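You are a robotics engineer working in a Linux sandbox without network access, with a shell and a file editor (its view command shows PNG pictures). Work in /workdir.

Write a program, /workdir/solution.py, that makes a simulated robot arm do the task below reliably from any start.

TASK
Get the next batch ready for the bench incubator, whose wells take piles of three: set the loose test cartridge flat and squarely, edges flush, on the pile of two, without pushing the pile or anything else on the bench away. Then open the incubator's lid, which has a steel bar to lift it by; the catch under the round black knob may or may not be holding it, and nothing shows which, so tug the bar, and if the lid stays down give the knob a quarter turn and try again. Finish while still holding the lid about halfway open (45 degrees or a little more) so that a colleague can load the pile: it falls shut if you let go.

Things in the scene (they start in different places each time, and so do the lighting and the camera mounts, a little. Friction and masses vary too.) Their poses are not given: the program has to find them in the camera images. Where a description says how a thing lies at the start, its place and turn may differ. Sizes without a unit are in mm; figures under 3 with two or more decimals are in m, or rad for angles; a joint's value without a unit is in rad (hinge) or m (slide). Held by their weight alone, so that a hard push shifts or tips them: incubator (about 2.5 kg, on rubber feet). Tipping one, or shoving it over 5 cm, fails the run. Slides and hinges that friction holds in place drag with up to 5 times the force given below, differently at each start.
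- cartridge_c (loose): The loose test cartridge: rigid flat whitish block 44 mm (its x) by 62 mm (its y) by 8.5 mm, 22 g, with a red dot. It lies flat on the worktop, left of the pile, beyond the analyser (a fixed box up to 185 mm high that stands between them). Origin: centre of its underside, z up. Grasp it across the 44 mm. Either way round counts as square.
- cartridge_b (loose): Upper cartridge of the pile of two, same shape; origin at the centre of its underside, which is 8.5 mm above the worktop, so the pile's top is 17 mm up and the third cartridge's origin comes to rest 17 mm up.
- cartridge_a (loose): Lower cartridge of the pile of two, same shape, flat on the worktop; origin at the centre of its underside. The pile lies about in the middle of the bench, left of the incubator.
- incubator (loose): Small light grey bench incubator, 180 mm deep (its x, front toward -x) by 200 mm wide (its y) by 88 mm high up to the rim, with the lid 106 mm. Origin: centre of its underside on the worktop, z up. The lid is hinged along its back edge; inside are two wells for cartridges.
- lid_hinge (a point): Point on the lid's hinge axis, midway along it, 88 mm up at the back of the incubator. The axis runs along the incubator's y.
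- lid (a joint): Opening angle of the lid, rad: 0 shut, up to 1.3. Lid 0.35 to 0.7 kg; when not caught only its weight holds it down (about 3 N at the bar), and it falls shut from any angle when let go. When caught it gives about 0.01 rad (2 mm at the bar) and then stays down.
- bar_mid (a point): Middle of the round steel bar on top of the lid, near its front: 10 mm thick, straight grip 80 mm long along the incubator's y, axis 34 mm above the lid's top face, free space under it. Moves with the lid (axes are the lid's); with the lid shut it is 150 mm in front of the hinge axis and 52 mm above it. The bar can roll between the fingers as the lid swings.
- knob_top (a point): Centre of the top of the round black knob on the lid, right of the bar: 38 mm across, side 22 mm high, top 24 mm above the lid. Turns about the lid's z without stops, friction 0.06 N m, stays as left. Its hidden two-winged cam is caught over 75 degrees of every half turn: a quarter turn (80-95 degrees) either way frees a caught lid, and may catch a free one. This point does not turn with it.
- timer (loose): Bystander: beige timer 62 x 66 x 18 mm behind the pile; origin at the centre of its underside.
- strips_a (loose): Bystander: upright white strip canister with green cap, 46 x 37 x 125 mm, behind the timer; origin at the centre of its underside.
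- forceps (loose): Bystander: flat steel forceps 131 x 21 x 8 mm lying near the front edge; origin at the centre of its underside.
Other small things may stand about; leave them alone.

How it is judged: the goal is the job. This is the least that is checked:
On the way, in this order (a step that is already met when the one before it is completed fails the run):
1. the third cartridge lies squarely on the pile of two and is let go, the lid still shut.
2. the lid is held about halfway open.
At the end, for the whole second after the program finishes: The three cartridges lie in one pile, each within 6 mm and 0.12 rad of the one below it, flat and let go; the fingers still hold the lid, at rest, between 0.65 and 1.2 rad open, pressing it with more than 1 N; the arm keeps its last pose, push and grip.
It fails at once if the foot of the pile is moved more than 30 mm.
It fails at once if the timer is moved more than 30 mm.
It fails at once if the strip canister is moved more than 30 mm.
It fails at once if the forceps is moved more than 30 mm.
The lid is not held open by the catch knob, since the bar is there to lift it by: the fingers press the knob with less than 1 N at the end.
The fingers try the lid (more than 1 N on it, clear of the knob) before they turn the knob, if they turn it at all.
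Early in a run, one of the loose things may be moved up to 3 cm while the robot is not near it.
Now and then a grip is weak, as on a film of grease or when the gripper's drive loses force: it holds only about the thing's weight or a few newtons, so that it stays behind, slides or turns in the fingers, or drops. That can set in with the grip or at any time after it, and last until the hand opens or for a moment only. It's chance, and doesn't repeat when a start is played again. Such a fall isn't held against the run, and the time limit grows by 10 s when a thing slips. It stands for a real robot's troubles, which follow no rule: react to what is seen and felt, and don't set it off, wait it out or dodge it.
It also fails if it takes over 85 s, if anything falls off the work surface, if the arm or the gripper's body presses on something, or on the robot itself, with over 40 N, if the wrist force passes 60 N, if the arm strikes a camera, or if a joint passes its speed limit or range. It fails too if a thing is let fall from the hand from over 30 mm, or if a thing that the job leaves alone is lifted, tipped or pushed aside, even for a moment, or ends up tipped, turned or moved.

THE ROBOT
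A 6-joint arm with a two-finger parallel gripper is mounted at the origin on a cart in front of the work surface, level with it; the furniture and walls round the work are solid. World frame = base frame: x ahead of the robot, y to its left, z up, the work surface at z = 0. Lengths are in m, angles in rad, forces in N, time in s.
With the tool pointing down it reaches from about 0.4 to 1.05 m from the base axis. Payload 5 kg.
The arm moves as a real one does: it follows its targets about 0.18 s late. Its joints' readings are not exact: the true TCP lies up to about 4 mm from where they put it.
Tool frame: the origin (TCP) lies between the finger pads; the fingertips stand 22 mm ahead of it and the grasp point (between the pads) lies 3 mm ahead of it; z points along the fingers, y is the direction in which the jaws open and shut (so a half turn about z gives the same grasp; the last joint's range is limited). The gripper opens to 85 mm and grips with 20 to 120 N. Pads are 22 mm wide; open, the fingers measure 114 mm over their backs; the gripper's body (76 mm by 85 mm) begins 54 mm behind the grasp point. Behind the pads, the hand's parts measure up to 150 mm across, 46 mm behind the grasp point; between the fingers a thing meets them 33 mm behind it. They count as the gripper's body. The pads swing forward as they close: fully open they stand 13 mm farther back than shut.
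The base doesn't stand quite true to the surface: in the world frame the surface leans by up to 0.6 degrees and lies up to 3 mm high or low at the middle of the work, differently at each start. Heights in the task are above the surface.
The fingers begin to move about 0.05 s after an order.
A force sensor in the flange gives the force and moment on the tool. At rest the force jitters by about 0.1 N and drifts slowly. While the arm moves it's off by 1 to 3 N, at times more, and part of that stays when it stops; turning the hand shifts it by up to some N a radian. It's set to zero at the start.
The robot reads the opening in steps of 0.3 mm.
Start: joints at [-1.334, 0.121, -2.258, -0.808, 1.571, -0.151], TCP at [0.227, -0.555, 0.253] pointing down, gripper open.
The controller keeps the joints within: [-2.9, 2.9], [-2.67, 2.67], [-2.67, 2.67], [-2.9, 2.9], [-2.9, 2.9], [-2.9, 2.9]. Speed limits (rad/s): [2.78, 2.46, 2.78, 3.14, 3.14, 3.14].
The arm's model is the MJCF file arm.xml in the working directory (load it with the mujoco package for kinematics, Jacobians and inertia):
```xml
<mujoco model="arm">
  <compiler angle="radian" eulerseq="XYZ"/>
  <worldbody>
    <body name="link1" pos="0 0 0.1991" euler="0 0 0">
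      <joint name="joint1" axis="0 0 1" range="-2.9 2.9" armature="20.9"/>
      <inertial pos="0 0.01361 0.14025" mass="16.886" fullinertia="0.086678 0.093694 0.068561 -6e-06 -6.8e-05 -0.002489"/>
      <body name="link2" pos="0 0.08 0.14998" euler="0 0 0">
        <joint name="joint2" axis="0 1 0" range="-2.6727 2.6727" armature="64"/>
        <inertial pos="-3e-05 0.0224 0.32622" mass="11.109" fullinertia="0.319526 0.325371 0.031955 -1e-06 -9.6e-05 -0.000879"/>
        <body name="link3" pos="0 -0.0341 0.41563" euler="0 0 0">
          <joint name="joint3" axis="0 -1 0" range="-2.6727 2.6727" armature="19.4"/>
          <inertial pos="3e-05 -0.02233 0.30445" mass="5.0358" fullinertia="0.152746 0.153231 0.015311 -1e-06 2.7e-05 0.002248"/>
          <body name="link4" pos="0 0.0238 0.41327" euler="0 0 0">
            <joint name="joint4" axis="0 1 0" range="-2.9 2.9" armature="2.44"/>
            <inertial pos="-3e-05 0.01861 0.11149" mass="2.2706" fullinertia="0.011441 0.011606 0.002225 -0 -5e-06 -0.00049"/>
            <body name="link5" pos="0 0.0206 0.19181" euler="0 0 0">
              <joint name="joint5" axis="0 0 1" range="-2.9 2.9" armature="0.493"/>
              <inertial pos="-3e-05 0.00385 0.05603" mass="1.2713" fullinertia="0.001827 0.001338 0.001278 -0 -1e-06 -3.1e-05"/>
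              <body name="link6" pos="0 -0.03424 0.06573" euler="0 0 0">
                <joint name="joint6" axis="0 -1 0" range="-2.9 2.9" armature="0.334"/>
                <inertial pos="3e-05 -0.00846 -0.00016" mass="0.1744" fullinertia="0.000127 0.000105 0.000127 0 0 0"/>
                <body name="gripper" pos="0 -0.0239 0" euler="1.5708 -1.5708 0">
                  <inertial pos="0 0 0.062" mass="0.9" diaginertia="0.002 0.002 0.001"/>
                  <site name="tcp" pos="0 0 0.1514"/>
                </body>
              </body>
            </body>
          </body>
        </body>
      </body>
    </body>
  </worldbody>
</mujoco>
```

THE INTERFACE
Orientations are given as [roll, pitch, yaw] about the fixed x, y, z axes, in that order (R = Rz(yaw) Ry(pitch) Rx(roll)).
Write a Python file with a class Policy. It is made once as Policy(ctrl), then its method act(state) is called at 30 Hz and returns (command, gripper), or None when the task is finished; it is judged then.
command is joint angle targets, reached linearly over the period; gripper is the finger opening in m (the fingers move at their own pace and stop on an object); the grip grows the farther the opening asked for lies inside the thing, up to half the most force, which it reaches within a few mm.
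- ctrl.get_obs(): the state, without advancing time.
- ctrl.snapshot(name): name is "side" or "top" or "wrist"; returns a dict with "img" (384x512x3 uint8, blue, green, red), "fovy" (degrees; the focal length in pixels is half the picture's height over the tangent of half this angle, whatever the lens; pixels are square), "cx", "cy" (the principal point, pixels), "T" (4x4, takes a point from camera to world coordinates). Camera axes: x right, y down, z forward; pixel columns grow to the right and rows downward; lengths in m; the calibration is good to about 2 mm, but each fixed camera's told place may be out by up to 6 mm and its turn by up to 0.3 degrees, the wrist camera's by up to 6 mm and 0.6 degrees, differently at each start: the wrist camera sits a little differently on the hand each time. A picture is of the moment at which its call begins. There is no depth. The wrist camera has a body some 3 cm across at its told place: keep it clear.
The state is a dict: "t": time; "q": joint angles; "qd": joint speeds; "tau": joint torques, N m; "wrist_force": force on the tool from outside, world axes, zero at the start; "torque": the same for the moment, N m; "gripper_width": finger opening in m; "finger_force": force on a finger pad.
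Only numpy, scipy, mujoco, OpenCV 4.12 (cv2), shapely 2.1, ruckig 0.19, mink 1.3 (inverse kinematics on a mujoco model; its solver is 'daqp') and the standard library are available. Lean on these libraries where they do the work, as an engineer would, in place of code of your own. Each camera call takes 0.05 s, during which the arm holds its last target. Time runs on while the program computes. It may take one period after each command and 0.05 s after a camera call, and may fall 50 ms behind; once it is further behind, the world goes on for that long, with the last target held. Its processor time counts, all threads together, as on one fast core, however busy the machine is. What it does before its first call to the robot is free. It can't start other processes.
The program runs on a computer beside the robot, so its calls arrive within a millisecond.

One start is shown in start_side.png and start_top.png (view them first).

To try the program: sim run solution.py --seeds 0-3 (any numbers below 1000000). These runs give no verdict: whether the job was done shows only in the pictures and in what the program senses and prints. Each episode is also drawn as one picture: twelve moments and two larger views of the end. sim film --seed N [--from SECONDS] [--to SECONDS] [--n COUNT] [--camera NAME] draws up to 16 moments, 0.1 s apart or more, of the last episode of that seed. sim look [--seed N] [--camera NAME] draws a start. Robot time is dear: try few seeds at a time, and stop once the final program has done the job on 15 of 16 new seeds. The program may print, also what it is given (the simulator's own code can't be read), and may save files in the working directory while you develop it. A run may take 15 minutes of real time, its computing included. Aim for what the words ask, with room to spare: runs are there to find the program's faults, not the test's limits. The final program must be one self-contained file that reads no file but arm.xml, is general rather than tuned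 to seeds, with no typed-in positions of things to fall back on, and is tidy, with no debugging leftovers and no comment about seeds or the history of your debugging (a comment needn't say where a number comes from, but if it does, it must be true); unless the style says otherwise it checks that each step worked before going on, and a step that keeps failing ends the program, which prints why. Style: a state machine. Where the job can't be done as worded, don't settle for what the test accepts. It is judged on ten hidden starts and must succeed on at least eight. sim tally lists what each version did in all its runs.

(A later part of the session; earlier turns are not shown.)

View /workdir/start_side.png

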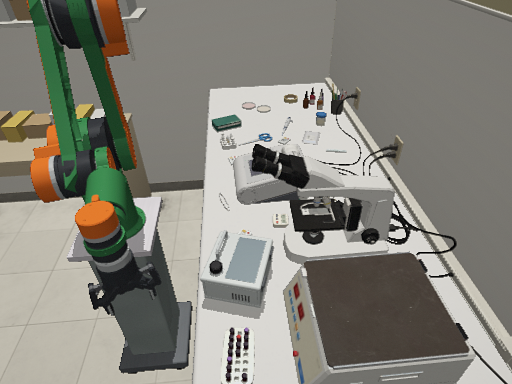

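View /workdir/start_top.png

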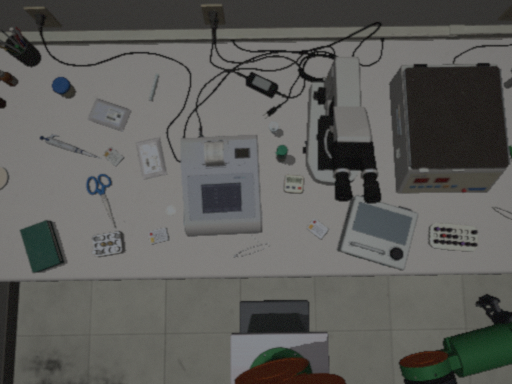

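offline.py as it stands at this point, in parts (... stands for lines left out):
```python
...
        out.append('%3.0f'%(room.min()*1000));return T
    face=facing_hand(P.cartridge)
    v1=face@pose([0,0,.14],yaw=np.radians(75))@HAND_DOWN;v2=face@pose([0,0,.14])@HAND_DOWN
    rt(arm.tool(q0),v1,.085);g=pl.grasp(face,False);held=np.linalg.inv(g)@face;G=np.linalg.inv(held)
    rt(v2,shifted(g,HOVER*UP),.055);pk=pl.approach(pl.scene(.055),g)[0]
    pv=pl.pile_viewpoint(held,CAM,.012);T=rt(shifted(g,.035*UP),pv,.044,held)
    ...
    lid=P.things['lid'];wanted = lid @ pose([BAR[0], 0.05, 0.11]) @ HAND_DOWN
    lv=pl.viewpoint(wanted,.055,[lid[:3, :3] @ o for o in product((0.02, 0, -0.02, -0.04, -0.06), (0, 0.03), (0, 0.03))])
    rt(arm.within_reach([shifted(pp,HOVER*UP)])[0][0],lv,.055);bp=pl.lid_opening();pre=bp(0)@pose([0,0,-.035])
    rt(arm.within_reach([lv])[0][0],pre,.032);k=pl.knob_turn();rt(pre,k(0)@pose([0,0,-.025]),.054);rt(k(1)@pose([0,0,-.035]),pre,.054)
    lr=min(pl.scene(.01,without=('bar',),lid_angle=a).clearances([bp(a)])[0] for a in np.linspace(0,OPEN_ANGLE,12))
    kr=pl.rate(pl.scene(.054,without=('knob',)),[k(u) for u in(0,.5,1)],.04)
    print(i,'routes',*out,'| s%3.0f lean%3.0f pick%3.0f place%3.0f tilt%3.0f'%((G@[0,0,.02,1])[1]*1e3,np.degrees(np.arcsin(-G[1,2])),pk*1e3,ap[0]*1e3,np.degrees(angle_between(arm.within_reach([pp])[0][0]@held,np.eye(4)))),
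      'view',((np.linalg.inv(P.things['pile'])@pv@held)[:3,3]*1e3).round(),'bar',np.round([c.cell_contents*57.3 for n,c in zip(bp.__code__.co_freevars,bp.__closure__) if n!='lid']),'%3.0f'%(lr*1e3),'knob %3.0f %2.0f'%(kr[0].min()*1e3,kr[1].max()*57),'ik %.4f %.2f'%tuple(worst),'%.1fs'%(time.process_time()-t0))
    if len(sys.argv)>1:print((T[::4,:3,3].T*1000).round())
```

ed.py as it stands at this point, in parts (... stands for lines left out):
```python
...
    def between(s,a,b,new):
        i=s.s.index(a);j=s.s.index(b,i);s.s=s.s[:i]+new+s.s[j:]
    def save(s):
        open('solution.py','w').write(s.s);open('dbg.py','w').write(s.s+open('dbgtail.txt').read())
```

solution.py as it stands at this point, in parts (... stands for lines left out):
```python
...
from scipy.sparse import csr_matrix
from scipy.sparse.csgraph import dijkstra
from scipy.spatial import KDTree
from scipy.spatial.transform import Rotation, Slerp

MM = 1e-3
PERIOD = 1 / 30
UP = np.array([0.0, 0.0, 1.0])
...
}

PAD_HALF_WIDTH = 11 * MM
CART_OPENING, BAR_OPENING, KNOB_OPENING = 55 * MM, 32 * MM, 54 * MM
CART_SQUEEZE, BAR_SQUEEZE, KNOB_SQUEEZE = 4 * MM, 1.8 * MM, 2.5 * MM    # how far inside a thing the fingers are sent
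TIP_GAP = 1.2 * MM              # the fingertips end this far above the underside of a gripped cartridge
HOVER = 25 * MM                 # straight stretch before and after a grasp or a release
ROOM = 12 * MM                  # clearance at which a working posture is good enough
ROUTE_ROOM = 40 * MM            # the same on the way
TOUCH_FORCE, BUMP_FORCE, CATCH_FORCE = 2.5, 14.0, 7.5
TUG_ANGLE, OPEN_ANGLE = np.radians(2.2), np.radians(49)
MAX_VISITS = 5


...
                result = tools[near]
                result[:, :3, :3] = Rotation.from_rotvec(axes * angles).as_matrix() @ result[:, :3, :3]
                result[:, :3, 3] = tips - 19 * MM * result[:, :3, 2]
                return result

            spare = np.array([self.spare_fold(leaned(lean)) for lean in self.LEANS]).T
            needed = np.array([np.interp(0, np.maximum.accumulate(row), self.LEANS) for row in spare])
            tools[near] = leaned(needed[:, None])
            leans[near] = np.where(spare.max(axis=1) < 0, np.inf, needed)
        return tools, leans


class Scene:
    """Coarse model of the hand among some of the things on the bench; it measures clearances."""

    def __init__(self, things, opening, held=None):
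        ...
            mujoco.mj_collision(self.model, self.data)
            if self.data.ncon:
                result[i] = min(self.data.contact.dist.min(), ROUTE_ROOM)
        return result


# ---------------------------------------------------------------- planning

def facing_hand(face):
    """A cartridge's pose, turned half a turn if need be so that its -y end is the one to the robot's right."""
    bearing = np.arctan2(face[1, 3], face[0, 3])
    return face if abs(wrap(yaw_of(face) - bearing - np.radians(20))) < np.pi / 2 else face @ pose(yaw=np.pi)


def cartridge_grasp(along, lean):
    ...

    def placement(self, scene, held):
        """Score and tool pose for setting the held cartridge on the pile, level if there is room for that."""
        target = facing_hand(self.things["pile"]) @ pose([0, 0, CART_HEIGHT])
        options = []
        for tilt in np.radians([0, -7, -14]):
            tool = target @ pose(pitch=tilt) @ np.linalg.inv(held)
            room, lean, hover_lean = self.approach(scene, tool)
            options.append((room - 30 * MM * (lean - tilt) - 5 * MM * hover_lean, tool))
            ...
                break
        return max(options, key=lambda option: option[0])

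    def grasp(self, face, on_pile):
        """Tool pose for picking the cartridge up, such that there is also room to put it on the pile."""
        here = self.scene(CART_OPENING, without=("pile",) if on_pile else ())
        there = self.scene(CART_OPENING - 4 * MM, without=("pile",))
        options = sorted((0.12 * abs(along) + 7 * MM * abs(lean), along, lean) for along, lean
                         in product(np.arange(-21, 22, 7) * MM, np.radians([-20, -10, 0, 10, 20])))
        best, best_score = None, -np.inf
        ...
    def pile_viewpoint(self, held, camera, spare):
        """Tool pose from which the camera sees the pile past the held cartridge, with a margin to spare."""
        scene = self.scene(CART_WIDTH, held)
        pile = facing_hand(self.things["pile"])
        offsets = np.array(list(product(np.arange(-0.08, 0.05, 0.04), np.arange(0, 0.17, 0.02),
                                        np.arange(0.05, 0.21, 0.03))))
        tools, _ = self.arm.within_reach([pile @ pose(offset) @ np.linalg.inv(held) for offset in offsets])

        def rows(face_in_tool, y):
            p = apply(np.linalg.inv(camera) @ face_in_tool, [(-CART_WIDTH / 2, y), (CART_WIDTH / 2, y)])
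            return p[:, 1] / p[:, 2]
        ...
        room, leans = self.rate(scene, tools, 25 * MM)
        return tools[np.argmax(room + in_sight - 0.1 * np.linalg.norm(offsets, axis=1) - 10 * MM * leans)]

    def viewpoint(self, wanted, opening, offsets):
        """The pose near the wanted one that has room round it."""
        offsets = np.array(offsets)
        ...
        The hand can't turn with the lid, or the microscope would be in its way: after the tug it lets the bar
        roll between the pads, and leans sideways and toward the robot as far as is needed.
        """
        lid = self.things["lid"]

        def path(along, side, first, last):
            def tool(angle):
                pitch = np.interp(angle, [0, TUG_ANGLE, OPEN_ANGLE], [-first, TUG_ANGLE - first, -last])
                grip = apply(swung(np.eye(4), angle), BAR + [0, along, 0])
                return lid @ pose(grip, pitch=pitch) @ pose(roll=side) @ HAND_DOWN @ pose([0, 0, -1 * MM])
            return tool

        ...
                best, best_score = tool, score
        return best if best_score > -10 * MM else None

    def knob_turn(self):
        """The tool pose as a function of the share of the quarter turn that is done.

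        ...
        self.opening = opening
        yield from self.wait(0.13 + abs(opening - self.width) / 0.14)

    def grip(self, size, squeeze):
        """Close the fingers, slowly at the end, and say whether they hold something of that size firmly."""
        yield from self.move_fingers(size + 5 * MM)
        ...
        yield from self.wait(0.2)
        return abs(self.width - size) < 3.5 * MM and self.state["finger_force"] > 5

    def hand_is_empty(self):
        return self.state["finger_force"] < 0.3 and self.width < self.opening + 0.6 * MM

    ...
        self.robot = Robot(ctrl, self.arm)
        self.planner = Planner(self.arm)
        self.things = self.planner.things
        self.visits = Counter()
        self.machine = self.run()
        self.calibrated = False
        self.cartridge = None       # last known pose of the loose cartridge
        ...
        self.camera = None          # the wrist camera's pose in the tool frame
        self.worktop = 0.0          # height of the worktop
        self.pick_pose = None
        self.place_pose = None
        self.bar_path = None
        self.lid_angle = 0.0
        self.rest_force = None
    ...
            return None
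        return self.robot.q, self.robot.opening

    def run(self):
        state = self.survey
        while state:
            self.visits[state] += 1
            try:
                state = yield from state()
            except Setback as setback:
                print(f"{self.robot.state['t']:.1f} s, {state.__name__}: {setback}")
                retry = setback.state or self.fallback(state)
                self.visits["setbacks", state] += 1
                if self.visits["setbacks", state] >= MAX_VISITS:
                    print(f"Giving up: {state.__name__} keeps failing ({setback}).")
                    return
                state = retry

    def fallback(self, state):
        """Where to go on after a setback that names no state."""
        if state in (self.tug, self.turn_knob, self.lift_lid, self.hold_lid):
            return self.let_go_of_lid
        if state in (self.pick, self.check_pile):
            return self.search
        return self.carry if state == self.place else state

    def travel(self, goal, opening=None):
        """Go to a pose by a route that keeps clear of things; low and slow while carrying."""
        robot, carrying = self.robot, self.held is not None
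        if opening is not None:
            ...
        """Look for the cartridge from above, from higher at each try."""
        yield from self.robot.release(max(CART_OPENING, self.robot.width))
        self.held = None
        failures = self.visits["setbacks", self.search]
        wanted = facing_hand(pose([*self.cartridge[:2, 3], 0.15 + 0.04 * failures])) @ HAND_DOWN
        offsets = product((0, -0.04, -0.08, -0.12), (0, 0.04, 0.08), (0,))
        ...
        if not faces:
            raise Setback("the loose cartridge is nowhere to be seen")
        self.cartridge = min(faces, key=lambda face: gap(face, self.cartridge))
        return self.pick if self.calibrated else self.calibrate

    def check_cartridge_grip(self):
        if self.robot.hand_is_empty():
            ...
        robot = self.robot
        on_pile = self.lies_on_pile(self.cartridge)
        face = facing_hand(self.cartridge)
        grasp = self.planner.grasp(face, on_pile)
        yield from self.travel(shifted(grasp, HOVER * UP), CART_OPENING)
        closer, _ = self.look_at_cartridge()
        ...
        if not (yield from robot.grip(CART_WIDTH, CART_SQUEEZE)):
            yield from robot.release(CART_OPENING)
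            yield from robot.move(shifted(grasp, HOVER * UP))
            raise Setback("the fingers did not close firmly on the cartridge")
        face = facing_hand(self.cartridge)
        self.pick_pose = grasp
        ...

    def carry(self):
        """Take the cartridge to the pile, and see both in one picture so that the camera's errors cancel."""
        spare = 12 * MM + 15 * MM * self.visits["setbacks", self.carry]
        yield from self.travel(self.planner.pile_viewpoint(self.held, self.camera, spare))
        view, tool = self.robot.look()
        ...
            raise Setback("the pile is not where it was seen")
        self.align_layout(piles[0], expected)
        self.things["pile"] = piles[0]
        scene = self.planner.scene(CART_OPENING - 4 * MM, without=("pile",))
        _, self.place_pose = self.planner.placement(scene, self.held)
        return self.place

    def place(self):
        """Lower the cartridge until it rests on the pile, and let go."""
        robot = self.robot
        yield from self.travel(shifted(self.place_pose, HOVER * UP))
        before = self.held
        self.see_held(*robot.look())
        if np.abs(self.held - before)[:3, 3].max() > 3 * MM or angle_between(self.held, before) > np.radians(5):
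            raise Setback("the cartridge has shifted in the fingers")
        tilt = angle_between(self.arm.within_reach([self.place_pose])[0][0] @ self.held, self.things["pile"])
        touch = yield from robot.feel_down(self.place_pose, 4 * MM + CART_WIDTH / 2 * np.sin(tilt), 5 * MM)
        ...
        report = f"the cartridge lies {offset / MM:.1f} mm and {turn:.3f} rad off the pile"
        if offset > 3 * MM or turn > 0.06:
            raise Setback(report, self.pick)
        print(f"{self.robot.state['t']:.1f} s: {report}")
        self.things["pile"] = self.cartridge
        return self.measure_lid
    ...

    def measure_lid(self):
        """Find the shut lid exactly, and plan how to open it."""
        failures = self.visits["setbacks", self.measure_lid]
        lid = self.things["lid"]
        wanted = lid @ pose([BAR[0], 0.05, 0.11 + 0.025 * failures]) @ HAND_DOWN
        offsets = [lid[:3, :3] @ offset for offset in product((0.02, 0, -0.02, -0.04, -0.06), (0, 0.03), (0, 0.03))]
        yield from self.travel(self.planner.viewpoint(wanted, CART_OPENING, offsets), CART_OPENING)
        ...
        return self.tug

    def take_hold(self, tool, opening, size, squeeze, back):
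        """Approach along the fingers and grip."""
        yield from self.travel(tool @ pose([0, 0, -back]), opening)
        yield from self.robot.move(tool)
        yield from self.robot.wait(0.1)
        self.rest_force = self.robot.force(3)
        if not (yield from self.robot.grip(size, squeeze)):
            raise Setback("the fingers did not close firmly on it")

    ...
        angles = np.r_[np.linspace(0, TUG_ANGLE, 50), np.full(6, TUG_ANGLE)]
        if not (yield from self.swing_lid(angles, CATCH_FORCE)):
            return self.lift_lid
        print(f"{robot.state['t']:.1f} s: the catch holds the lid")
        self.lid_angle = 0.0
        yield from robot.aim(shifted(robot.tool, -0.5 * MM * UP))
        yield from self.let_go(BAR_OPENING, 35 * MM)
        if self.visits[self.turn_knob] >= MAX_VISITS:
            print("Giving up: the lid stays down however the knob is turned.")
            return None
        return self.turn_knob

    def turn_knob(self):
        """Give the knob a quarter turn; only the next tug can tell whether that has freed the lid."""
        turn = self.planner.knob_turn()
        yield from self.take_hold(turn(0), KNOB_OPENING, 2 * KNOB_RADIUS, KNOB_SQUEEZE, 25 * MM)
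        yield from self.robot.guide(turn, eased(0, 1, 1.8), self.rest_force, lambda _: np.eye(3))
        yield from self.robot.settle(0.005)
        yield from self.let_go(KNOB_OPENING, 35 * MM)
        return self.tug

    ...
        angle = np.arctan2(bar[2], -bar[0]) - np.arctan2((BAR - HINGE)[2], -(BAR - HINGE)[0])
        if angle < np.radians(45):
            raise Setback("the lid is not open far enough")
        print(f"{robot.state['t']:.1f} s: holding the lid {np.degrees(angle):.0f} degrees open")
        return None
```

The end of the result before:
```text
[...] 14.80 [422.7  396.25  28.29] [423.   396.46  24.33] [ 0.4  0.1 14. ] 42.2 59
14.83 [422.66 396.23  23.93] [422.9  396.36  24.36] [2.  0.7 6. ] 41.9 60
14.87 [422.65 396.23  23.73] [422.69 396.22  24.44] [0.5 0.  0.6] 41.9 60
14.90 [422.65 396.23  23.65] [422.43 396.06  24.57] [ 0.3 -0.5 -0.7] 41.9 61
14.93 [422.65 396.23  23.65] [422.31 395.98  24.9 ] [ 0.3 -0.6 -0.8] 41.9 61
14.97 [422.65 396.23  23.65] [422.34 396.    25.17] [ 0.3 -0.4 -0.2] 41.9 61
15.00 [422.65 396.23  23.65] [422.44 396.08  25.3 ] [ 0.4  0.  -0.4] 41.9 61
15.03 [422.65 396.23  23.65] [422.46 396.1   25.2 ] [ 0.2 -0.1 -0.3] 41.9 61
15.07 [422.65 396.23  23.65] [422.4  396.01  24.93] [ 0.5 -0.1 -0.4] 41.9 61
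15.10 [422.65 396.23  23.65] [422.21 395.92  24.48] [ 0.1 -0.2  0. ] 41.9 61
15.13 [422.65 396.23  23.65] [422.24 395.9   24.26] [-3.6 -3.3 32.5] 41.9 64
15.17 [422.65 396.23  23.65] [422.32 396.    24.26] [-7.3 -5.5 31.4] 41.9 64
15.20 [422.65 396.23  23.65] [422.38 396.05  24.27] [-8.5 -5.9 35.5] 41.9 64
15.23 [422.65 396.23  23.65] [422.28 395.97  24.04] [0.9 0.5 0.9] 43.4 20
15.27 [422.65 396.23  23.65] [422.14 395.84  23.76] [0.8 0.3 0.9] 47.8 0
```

```bash
cd /workdir; python3 - <<'E'
from ed import Ed
e=Ed()
e.r("        self.forces = deque(maxlen=15)\n","        self.forces = deque(maxlen=4)\n        self.force_offset = np.zeros(3)     # what the force sensor reads while nothing is touched\n")
e.r('''        return np.mean(list(self.forces)[-samples:], axis=0)
''','''        return np.mean(list(self.forces)[-samples:], axis=0) - self.force_offset

    def zero_force(self):
        self.force_offset += self.force(4)
''')
e.r('''        for i, self.q in enumerate(samples):
            yield from self.tick()
            if i > 6 and np.linalg.norm(self.force() - self.forces[max(-i, -len(self.forces))]) > BUMP_FORCE:
''','''        least = np.inf
        for i, self.q in enumerate(samples):
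            yield from self.tick()
            force = np.linalg.norm(self.force())
            least = min(least, force)
            if force < BUMP_FORCE / 2:
                self.force_offset += 0.05 * self.force()
            if force > least + BUMP_FORCE:
''')
e.r("samples[max(i - 20, 0):i - 5][::-1]","samples[max(i - 25, 0):max(i - 7, 1)][::-1]")
e.r('''        rest = self.force(4)
''','''        self.zero_force()
''')
e.r("(self.force(1) - rest)[2]","self.force(1)[2]")
e.r("def guide(self, path, values, rest, yielding","def guide(self, path, values, yielding")
e.r("force = self.force() - rest","force = self.force()")
e.r("        self.rest_force = None\n","")
e.r("self.rest_force = self.robot.force(3)","self.robot.zero_force()")
e.r("angles, self.rest_force, yielding","angles, yielding")
e.r("eased(0, 1, 1.8), self.rest_force, ","eased(0, 1, 1.8), ")
e.r('''        for self.opening in np.linspace(size + 5 * MM, size - squeeze, 12):
            yield from self.tick()
        yield from self.wait(0.2)
''','''        start, swing = self.target, fingertip(size - squeeze) - fingertip(size)
        for self.opening in np.linspace(size + 5 * MM, size - squeeze, 12):
            # Drawing back by the pads' swing keeps them from pressing the thing down as they squeeze.
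            share = np.clip((size + 3 * MM - self.opening) / (3 * MM), 0, 1)
            yield from self.aim(start @ pose([0, 0, -share * swing]))
        yield from self.wait(0.2)
''')
e.r("= 4 * MM, 1.8 * MM, 2.5 * MM","= 3.5 * MM, 1.8 * MM, 2.5 * MM")
e.r("TIP_GAP = 1.2 * MM","TIP_GAP = 1.0 * MM")
e.save()
E
sim run dbg.py --seeds 0,32
```

```text
seed 0: ran (39.58 s, 1.29 s of it while the program computed)
  peaks (forces smoothed over 0.04 s; joint_speed as a share of its limit): {'wrist_N': 27.33, 'joint_speed': 0.45}
  printed:
    pick err [ 4.3 -1.5  1.3] 0.52 worktop 5.9 lid [ 487.8 -240.3  106. ] pile [424.9  10.   17. ]
    held [ 0.7  1.1 15.2] [ -0.  -10.    0.2]
    held [ 0.9  1.  14.9] [ -0.1 -10.    0.2]
    25.2 s: the cartridge lies 0.5 mm and 0.001 rad off the pile
    measure_lid err [ 4.3 -1.5  1.3] 0.52 worktop 5.9 lid [ 488.5 -241.5  110. ] pile [422.8  11.2  28.1]
    38.3 s: holding the lid 49 degrees open
    data/run_35118.pkl, survey 0.0, calibrate 0.0, pick 8.0, carry 15.7, place 18.9, check_pile 25.1, measure_lid 25.2, tug 27.2, lift_lid 32.8, hold_lid 37.8
seed 32: ran (82.98 s, 2.93 s of it while the program computed)
  peaks (forces smoothed over 0.04 s; joint_speed as a share of its limit): {'wrist_N': 39.87, 'joint_speed': 0.45}
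  printed:
    pick err [0.2 0.4 0.9] 0.14 worktop 2.5 lid [ 540.4 -208.9  106. ] pile [614.9   8.2  17. ]
    held [-0.4  0.6 13.1] [-0.  -0.   0.1]
    held [ 0.3  0.4 17.3] [-0.  -0.   0.5]
    26.9 s, check_pile: the cartridge lies 3.0 mm and 0.011 rad off the pile
    pick err [0.2 0.4 0.9] 0.14 worktop 2.5 lid [ 543.2 -216.5  106. ] pile [6.176e+02 6.000e-01 1.840e+01]
    held [ 6.5  0.5 14.5] [-0.1 -0.  -0.1]
    held [ 6.4  0.5 14.6] [-0.1 -0.  -0.1]
    40.5 s: the cartridge lies 1.4 mm and 0.001 rad off the pile
    measure_lid err [0.2 0.4 0.9] 0.14 worktop 2.5 lid [ 542.  -222.2  112.7] pile [6.196e+02 6.000e-01 2.850e+01]
    48.3 s: the catch holds the lid
    53.5 s, turn_knob: the force on the hand grew too large
    measure_lid err [0.2 0.4 0.9] 0.14 worktop 2.5 lid [ 542.9 -221.7  111.8] pile [6.196e+02 6.000e-01 2.850e+01]
    62.0 s: the catch holds the lid
    81.7 s: holding the lid 49 degrees open
    data/run_50724.pkl, survey 0.0, calibrate 0.0, pick 8.2, carry 16.1, place 21.0, check_pile 26.8, pick 26.9, carry 32.1, place 34.1, check_pile 40.3, measure_lid 40.5, tug 43.0, turn_knob 49.8, let_go_of_lid 53.5, measure_lid 54.9, tug 56.6, turn_knob 63.5, tug 70.7, lift_lid 76.2, hold_lid 81.2
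seed 0 drawn, picture: /workdir/pics/film_8_0.png
seed 32 drawn, picture: /workdir/pics/film_8_32.png
2 run
```

```bash
cd /workdir; python3 plot.py 35118; cp m.png m3.png; python3 plot.py 50724
```

View /workdir/m.png

View /workdir/m2.png

View /workdir/m3.png

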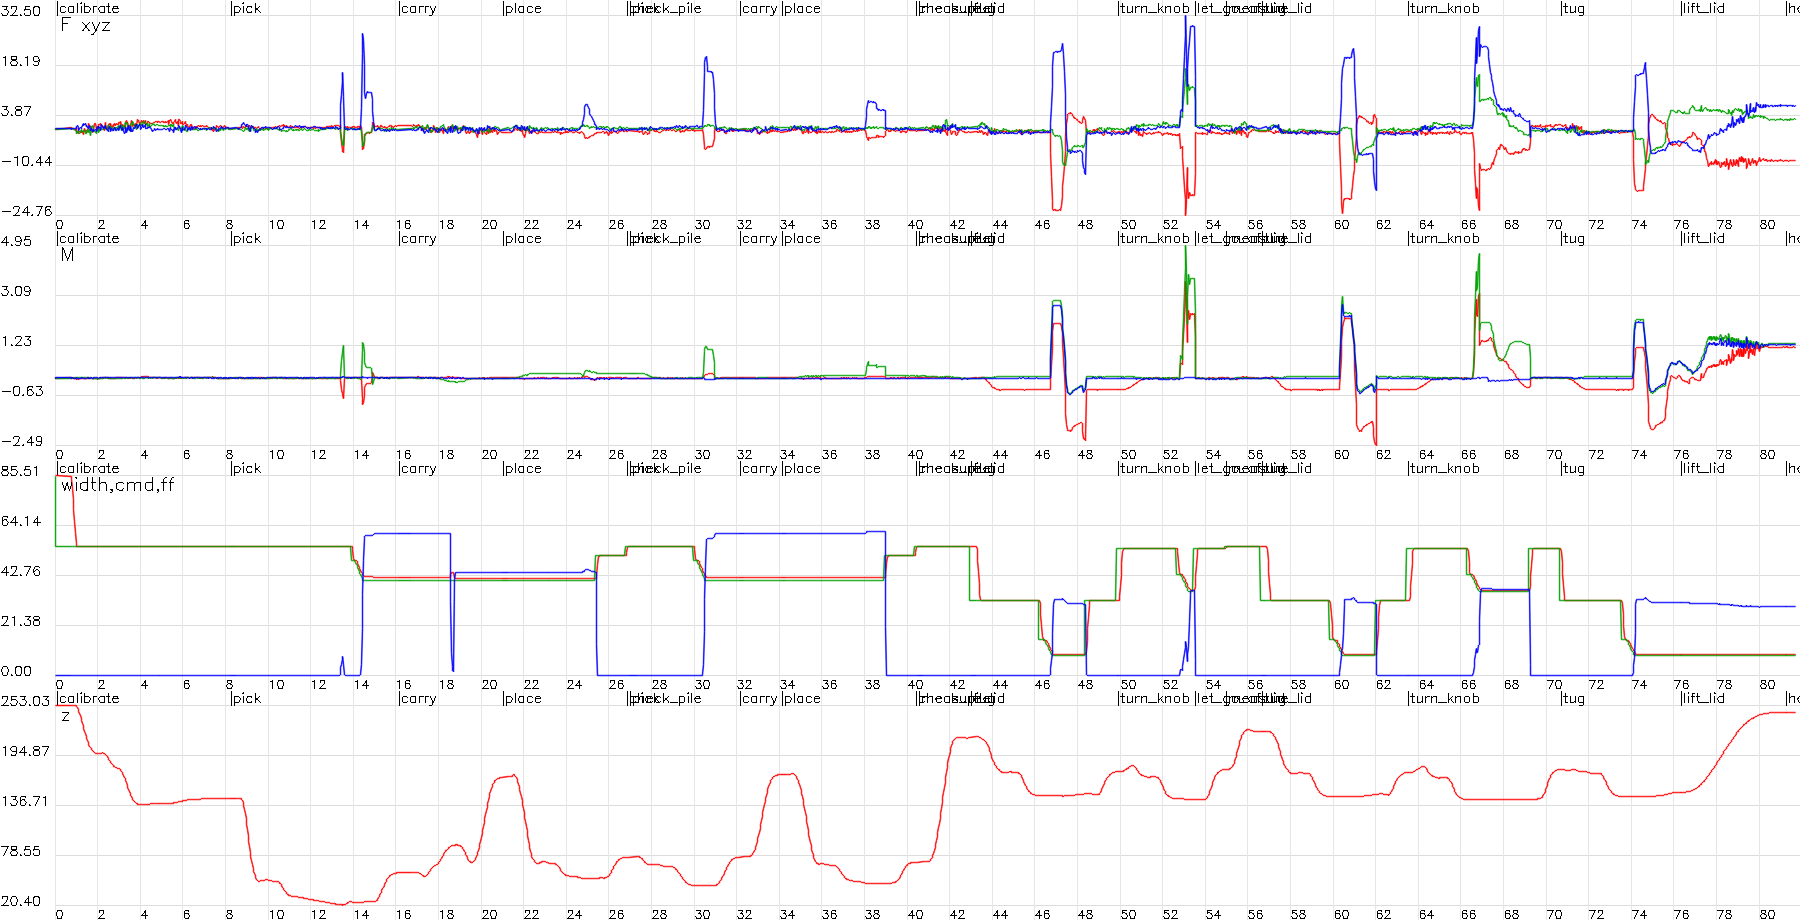

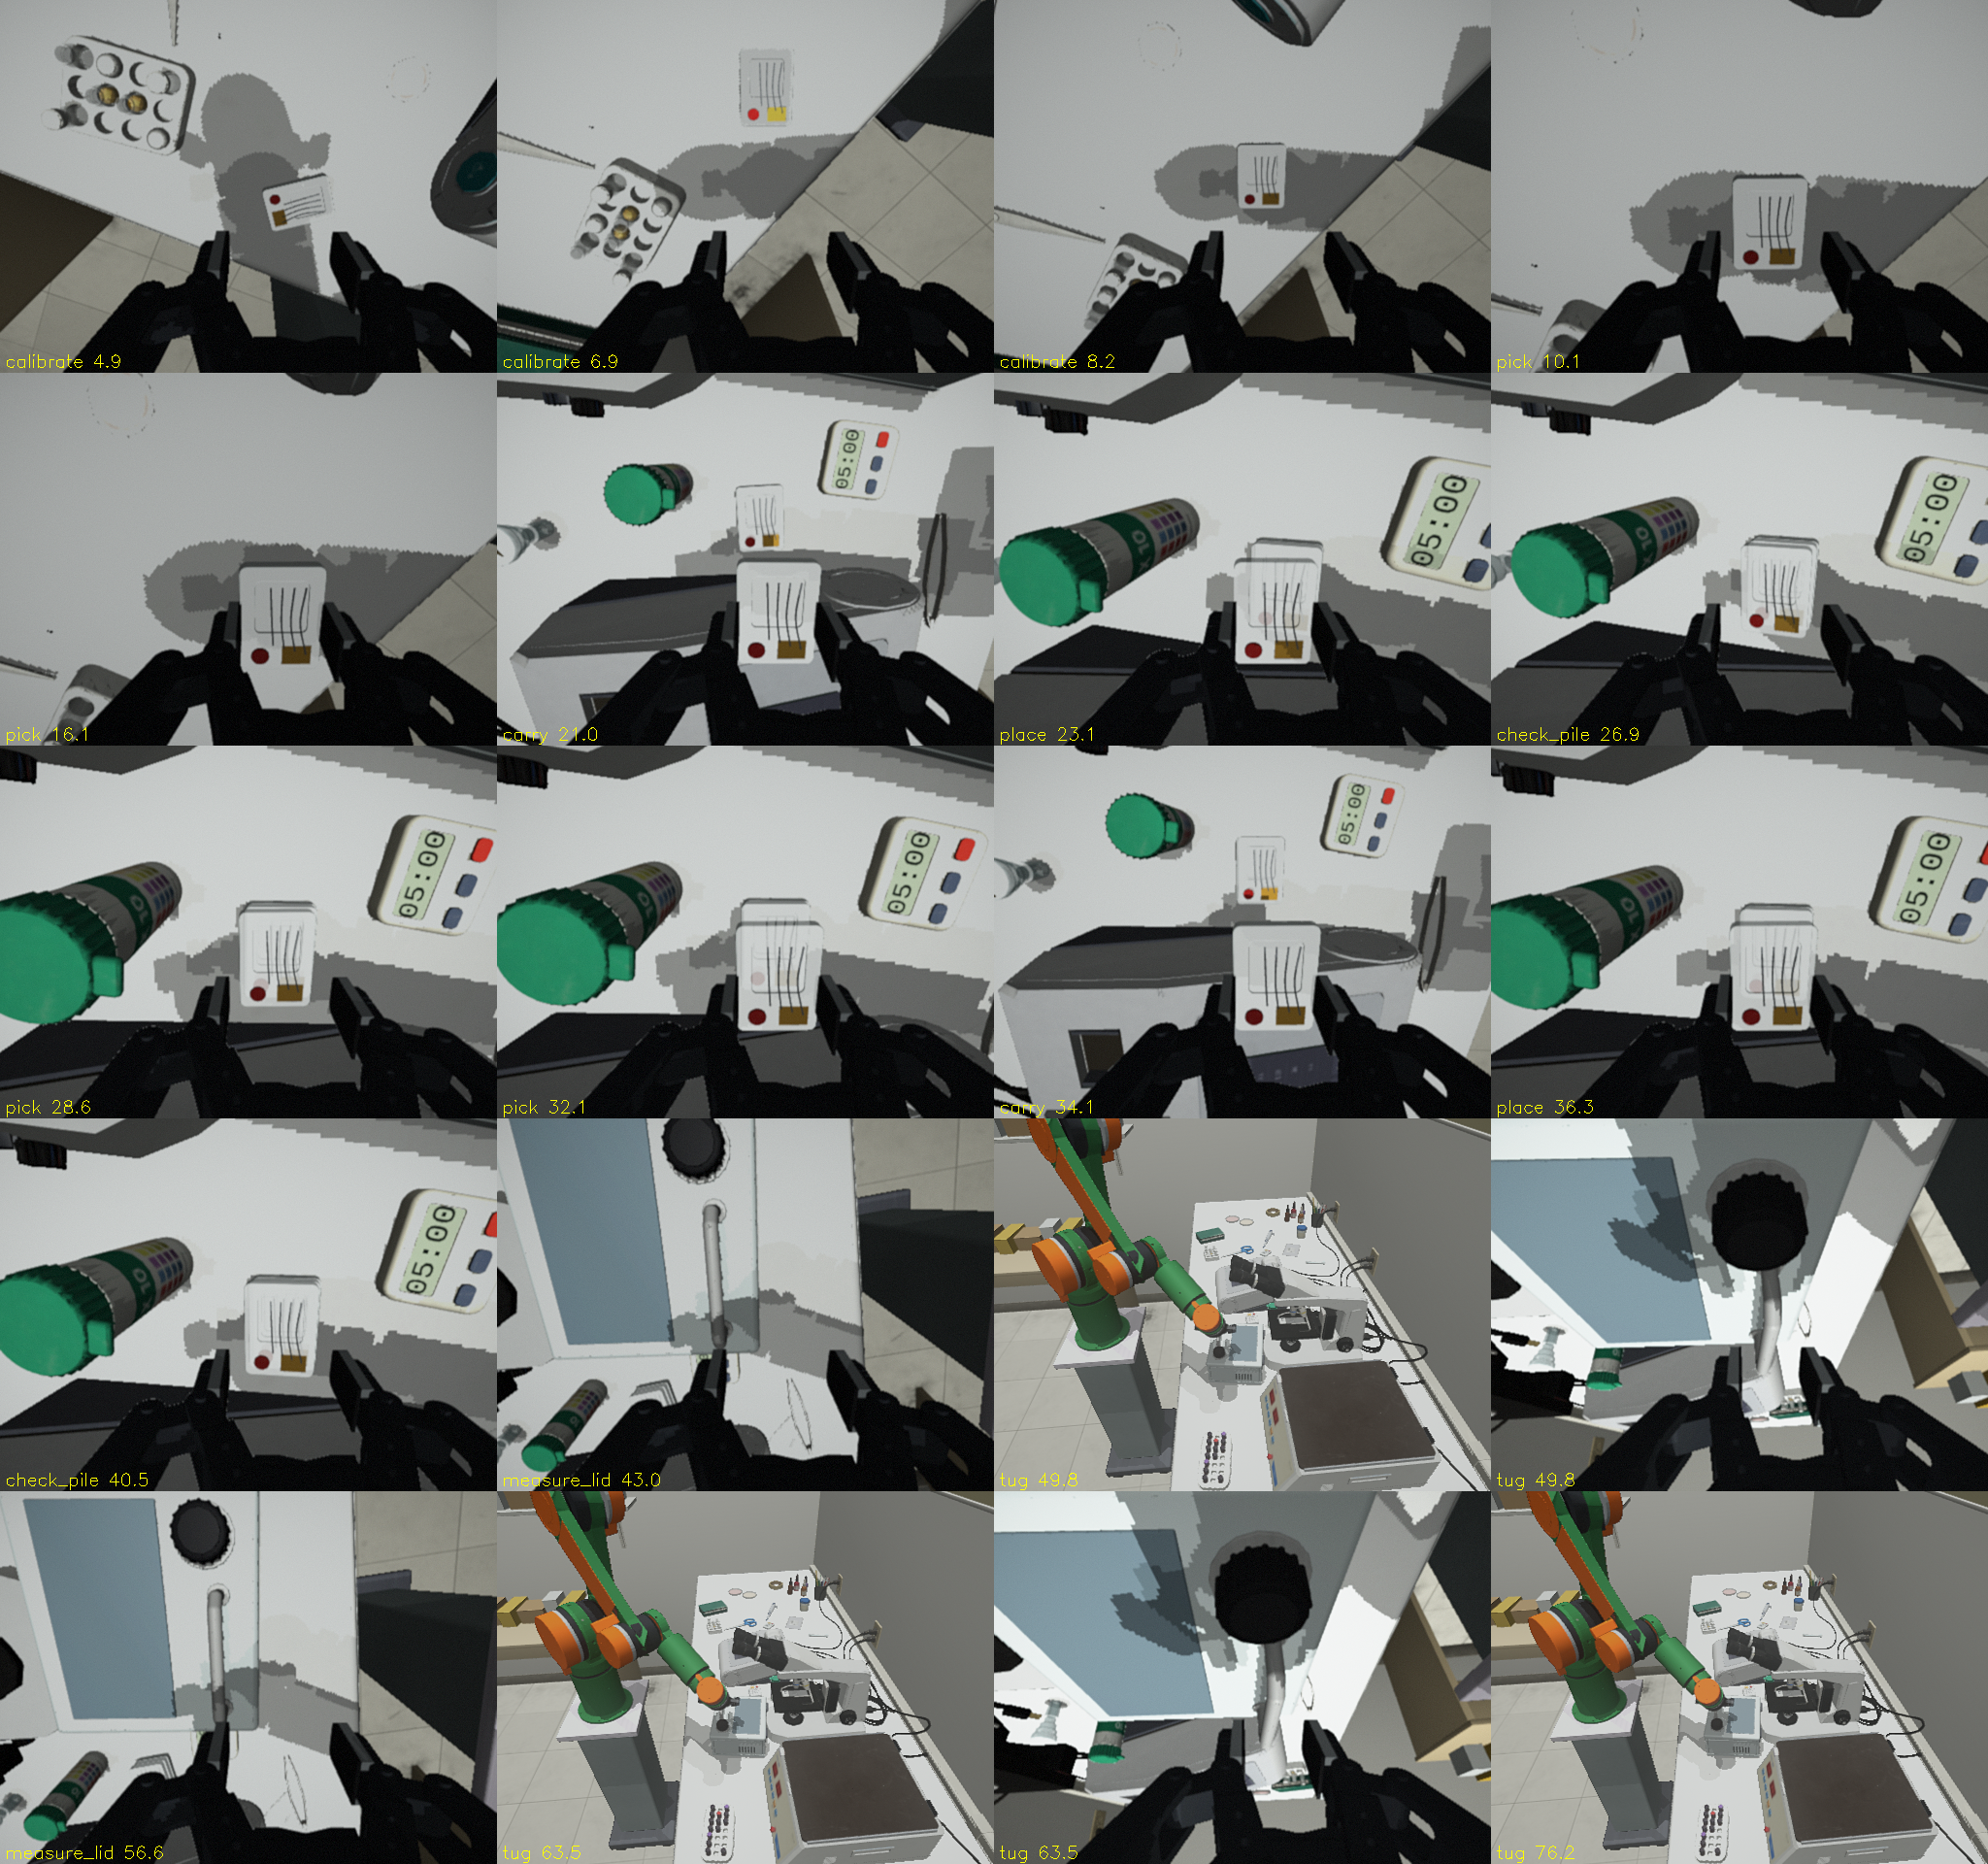

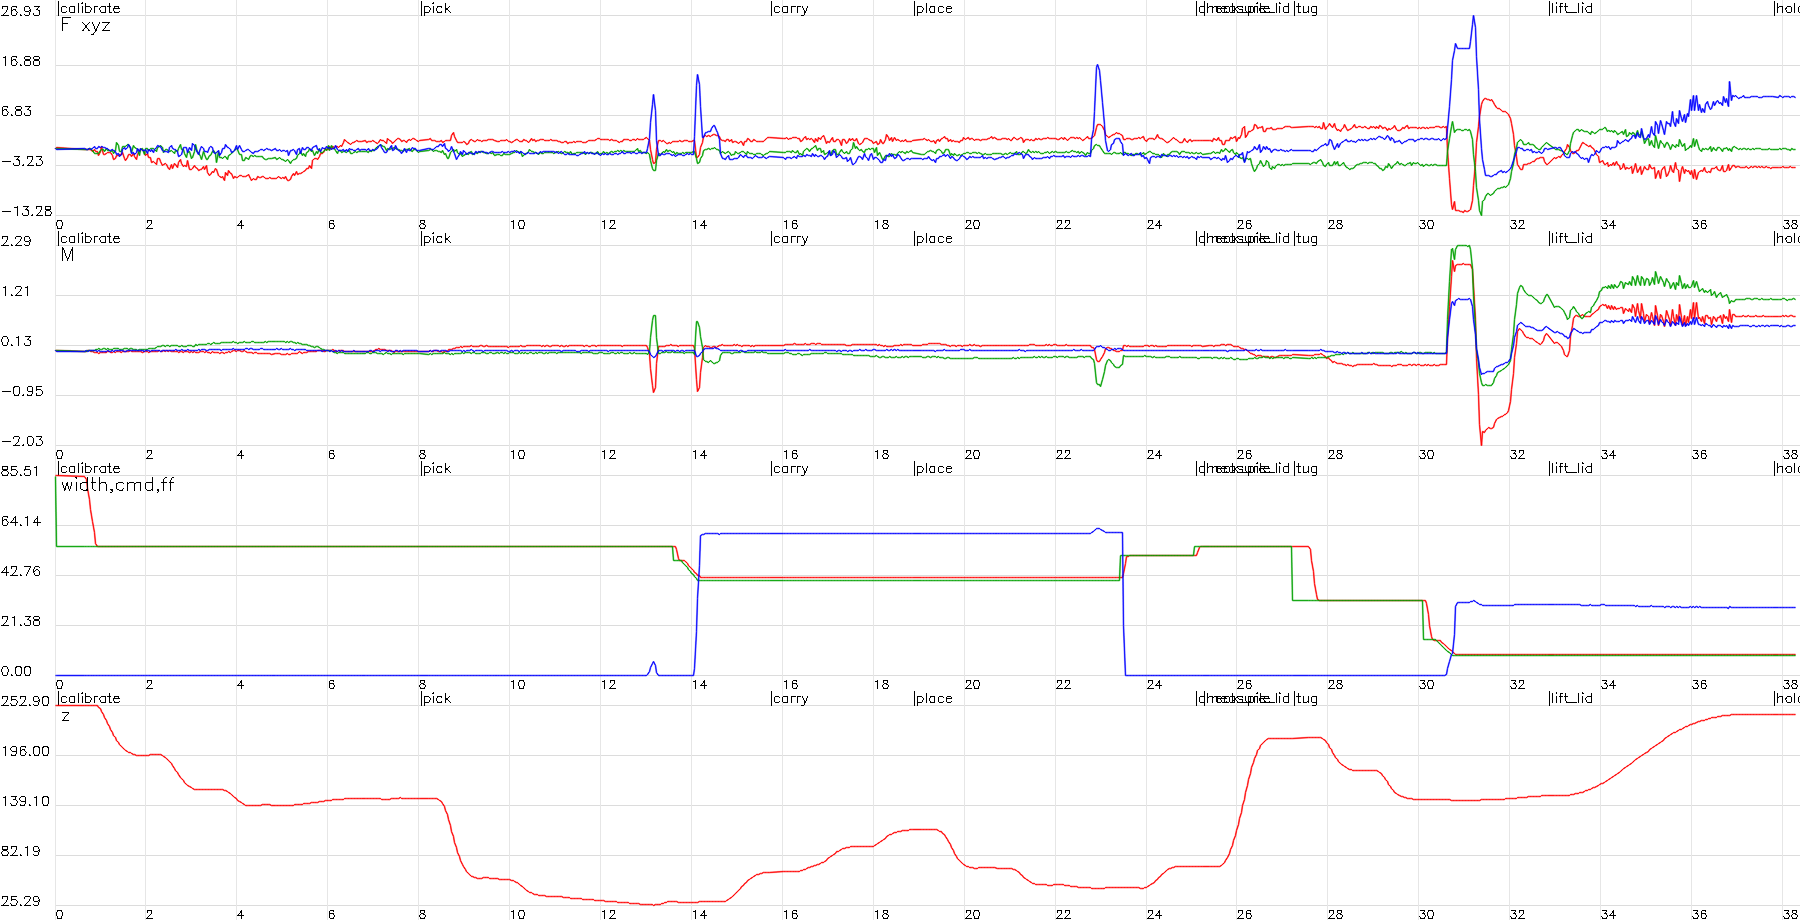

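```bash
cd /workdir; python3 - <<'E'
from ed import Ed
e=Ed()
e.r("from scipy.spatial.transform import Rotation, Slerp\n","from scipy.spatial.transform import Rotation, Slerp\nfrom shapely import Polygon, box\n")
# placement pivot
e.r('''        target = facing_hand(self.things["pile"]) @ pose([0, 0, CART_HEIGHT])
''','''        pile = facing_hand(self.things["pile"])
''')
e.r("tool = target @ pose(pitch=tilt) @ np.linalg.inv(held)","tool = pile @ pose(pitch=tilt) @ pose([0, 0, CART_HEIGHT]) @ np.linalg.inv(held)")
# grasp variety
e.r("def grasp(self, face, on_pile):","def grasp(self, face, on_pile, preferred):")
e.r("0.12 * abs(along) + 7 * MM * abs(lean)","0.12 * abs(along - preferred) + 7 * MM * abs(lean)")
e.r("self.planner.grasp(face, on_pile)","self.planner.grasp(face, on_pile, (0, 0, 14, -14, 21)[self.failures[self.pick]] * MM)")
# viewpoint
e.between("        def rows(face_in_tool","    def viewpoint",'''        corners = np.array([(1, 1), (1, -1), (-1, -1), (-1, 1)]) * (CART_WIDTH / 2, CART_LENGTH / 2)
        padded = corners + spare * np.sign(corners)

        def outline(face_in_tool, points):
            p = apply(np.linalg.inv(camera) @ face_in_tool, points)
            return Polygon(p[:, :2] / p[:, 2:]).convex_hull

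        free = box(-0.82, -0.6, 0.82, 0.12).difference(outline(held, corners))     # the picture above the fingers
        in_sight = np.array([free.contains(outline(np.linalg.inv(tool) @ pile, padded))
                             and not scene.blocks((tool @ camera)[:3, 3], apply(pile, corners)) for tool in tools])
        room, leans = self.rate(scene, tools, 25 * MM)
        return tools[np.argmax(room + in_sight - 0.1 * np.linalg.norm(offsets, axis=1) - 10 * MM * leans)]

''')
e.r('''        return result


# ---------------------------------------------------------------- planning''','''        return result

    def blocks(self, eye, points):
        """Whether a thing stands between the eye and any of the points."""
        mujoco.mj_kinematics(self.model, self.data)
        hand, hit = 1, np.zeros(1, np.int32)
        return any(0 <= mujoco.mj_ray(self.model, self.data, eye, point - eye, None, 1, hand, hit) < 0.9
                   for point in points)


# ---------------------------------------------------------------- planning''')
# paths follow the latest lid pose
e.r('''        lid = self.things["lid"]

        def path(along''','''        def path(along''')
e.r('''                return lid @ pose(grip, pitch=pitch) @ pose(roll=side) @ HAND_DOWN @ pose([0, 0, -1 * MM])''','''                return self.things["lid"] @ pose(grip, pitch=pitch) @ pose(roll=side) @ HAND_DOWN''')
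e.between("    def knob_turn","    def route",'''    def knob_turn(self, share):
        """The tool pose when a share of the quarter turn is done.

        The jaws start and end 45 degrees to either side of the bar's nearer post.
        """
        knob = self.things["lid"] @ pose(KNOB, yaw=np.radians(-32 + 90 * share))
        return knob @ HAND_DOWN @ pose([0, 0, 14 * MM - fingertip(2 * KNOB_RADIUS)])

''')
e.r("        turn = self.planner.knob_turn()\n","        turn = self.planner.knob_turn\n")
# gripping
e.between("    def grip(self","    def hand_is_empty",'''    def centre_on(self, size):
        """Close slowly until one finger touches a standing thing, and centre the hand on it; returns the shift."""
        jaws = self.target[:3, 1]
        yield from self.move_fingers(size + 8 * MM)
        self.zero_force()
        for self.opening in np.arange(size + 8 * MM, size, -11 * MM * PERIOD):
            yield from self.tick()
            push = self.force(1) @ jaws
            if abs(push) > TOUCH_FORCE / 2:
                shift = np.sign(push) * jaws * max(self.width - size + 0.3 * MM, 0) / 2
                self.opening = self.width + 1 * MM
                start = self.target
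                for share in eased(0, 1, 0.4):
                    yield from self.aim(shifted(start, share * shift))
                return shift
        return np.zeros(3)

    def grip(self, size, squeeze):
        """Close the fingers, slowly at the end, and say whether they hold something of that size firmly."""
        if self.opening > size + 6 * MM:
            yield from self.move_fingers(size + 5 * MM)
        start, swing = self.target, fingertip(size - squeeze) - fingertip(size)
        for self.opening in [*np.arange(self.opening, size - squeeze, -18 * MM * PERIOD), size - squeeze]:
            # Drawing back by the pads' swing keeps them from pressing the thing down as they squeeze.
            share = np.clip((size + 4 * MM - self.opening) / (3 * MM), 0, 1)
            yield from self.aim(start @ pose([0, 0, -share * swing]))
        yield from self.wait(0.2)
        return abs(self.width - size) < 3.5 * MM and self.state["finger_force"] > 5

''')
e.r('''        yield from self.robot.wait(0.1)
        self.robot.zero_force()
''','''        self.things["lid"] = shifted(self.things["lid"], (yield from self.robot.centre_on(size)))
''')
e.r('"""Approach along the fingers and grip."""','"""Approach bar or knob along the fingers, centre on it by touch, and grip."""')
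e.r("2.5, 14.0, 7.5","2.5, 14.0, 8.0")
e.r("= 3.5 * MM, 1.8 * MM, 2.5 * MM","= 3 * MM, 1.8 * MM, 2.3 * MM")
# state machine
e.r("MAX_VISITS = 5","MAX_TRIES = 5")
e.r("        self.visits = Counter()\n","        self.failures = Counter()\n        self.knob_turns = 0\n")
e.between("    def run(self)","    def travel",'''    def run(self):
        state = self.survey
        while state:
            try:
                state = yield from state()
            except Setback as setback:
                self.report(f"{state.__name__}: {setback}")
                self.failures[state] += 1
                if self.failures[state] == MAX_TRIES:
                    self.report(f"giving up, because {state.__name__} keeps failing")
                    return
                state = setback.state or self.after_setback(state)

    def after_setback(self, state):
        """Where to go on after a setback that names no state."""
        if state in (self.tug, self.turn_knob, self.lift_lid, self.hold_lid):
            return self.let_go_of_lid
        if state in (self.pick, self.place, self.check_pile):
            return self.search if self.held is None else self.carry
        return state

    def report(self, text):
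        print(f"{self.robot.state['t']:.1f} s: {text}")

''')
e.r('self.visits["setbacks", self.search]','self.failures[self.search]')
e.r('self.visits["setbacks", self.carry]','self.failures[self.carry]')
e.r('self.visits["setbacks", self.measure_lid]','self.failures[self.measure_lid]')
e.r('''        print(f"{self.robot.state['t']:.1f} s: {report}")''','''        self.report(report)''')
e.r('''print(f"{robot.state['t']:.1f} s: the catch holds the lid")''','''self.report("the catch holds the lid")''')
e.r('''        if self.visits[self.turn_knob] >= MAX_VISITS:
            print("Giving up: the lid stays down however the knob is turned.")''','''        if self.knob_turns == MAX_TRIES:
            self.report("giving up, because the lid stays down however the knob is turned")''')
e.r("        yield from self.robot.settle(0.005)\n","        self.knob_turns += 1\n        yield from self.robot.settle(0.005)\n")
e.r('''print(f"{robot.state['t']:.1f} s: holding the lid {np.degrees(angle):.0f} degrees open")''','''self.report(f"holding the lid {np.degrees(angle):.0f} degrees open")''')
e.r('''        return self.pick if self.calibrated else self.calibrate
''','''        if not self.calibrated:
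            return self.calibrate
        return self.check_pile if self.lies_on_pile(self.cartridge) else self.pick
''')
e.r('''"the fingers did not close firmly on the cartridge")''','''"the fingers did not close firmly on the cartridge", self.pick)''')
e.r('''        scene = self.planner.scene(CART_OPENING - 4 * MM, without=("pile",))
        _, self.place_pose = self.planner.placement(scene, self.held)
''','')
e.r("        self.place_pose = None\n","")
e.r('''        yield from self.travel(shifted(self.place_pose, HOVER * UP))
''','''        _, goal = self.planner.placement(self.planner.scene(RELEASE_OPENING, without=("pile",)), self.held)
        yield from self.travel(shifted(goal, HOVER * UP))
''')
e.s=e.s.replace("self.place_pose","goal").replace("CART_OPENING - 4 * MM","RELEASE_OPENING")
e.r("CART_OPENING, BAR_OPENING, KNOB_OPENING = 55 * MM, 32 * MM, 54 * MM","CART_OPENING, RELEASE_OPENING, BAR_OPENING, KNOB_OPENING = 55 * MM, 51 * MM, 32 * MM, 54 * MM")
e.r('"the cartridge has shifted in the fingers")','"the cartridge has shifted in the fingers", self.place)')
e.r('''        before = self.held
        self.see_held(*robot.look())
        if np.abs(self.held - before)[:3, 3].max() > 3 * MM''','''        before = self.held
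        self.see_held(*robot.look())
        if np.abs(self.held - before)[:3, 3].max() > 2 * MM''')
e.save()
s=open('offline.py').read().replace("pl.grasp(face,False)","pl.grasp(face,False,0)").replace("k=pl.knob_turn()","k=pl.knob_turn").replace("if n!='lid'","if n!='self'");open('offline.py','w').write(s)
s=open('dbgtail.txt').read().replace("        super().__init__(C())\n","""        super().__init__(C())
        co=s.robot.centre_on;fd=s.robot.feel_down;sw=s.swing_lid
        def centre(size):
            r=yield from co(size);print('shift',(r*1e3).round(1));return r
        def feel(*a):
            r=yield from fd(*a);print('touch',r and round(r*1e3,1));return r
        gd=s.robot.guide
        def guide(path,values,yielding,stop=None):
            P=[]
            def st(v,f):
                P.append(np.linalg.norm(f-yielding(v)@f)*-np.sign((f-yielding(v)@f)[2]));return stop(v,f)
            r=yield from gd(path,values,yielding,stop and st)
            if P:print('pull max %.1f last %.1f n %d'%(max(P),P[-1],len(P)))
            return r
        s.robot.centre_on=centre;s.robot.feel_down=feel;s.robot.guide=guide
""");open('dbgtail.txt','w').write(s);e.save()
E
python3 offline.py > off.txt; awk '{m=99;for(i=3;i<=10;i++)if($i<m)m=$i; if(m<13)print}' off.txt | cut -c1-170
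```

```text
1 routes  36  40  27   6  18  13  16  21 | s-21 lean  0 pick 12 place 12 tilt  0 view [-39.  80.  50.] bar [-1.  0. 15. 40.]   7 knob  12  0 ik 0.0000 2.04 1.6s
14 routes  40  40  19  14  10  13  16  21 | s 14 lean 10 pick 12 place 11 tilt 14 view [-80.  20. 110.] bar [ 0.  0.  0. 40.]   9 knob  12  0 ik 0.0000 1.70 2.0s
16 routes  38  40  39  -0  13  13  16  21 | s 14 lean 20 pick 12 place 12 tilt  7 view [ 1. 80. 49.] bar [ 0.  0.  0. 40.]   9 knob  12  0 ik 0.0000 1.67 1.7s
22 routes  40  40  37  14  10  17  16  21 | s -7 lean 20 pick 12 place 11 tilt  7 view [ 1. 80. 50.] bar [ 0.  0.  0. 10.]   9 knob  12  0 ik 0.0000 1.90 1.5s
32 routes  38  40  26  14  10  13  13  13 | s -0 lean  0 pick 12 place 11 tilt 14 view [ -0.  40. 140.] bar [-1.  0.  0. 40.]   9 knob  12  0 ik 0.0000 1.63 2.4s
34 routes  40  32  34  11   9  18  16  21 | s-21 lean-10 pick 12 place  8 tilt  0 view [-39.  60.  51.] bar [ 0. -7. 15.  0.]  10 knob  12  0 ik 0.0000 1.65 1.4s
38 routes  40  40  17  12  12  18  16  21 | s -0 lean  0 pick 12 place 12 tilt 14 view [-80.  60.  50.] bar [0. 0. 0. 0.]  10 knob  12  0 ik 0.0000 1.67 1.6s
40 routes  40  17   4  23  28  14  16  21 | s 14 lean 10 pick 12 place 12 tilt  0 view [-39.  40.  80.] bar [ 0.  0.  0. 30.]   9 knob  12  0 ik 0.0000 2.11 1.4s
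51 routes  39  40  24  12  10  18  16  21 | s 21 lean 20 pick 12 place 11 tilt 14 view [-80.  40.  50.] bar [-1.  0. 15.  0.]  10 knob  12  0 ik 0.0000 1.77 2.0s
57 routes  40  40  34   7  13  13  16  21 | s 14 lean 20 pick 12 place 12 tilt  7 view [ 1. 80. 50.] bar [ 0.  0.  0. 40.]   9 knob  12  0 ik 0.0000 2.04 1.7s
```

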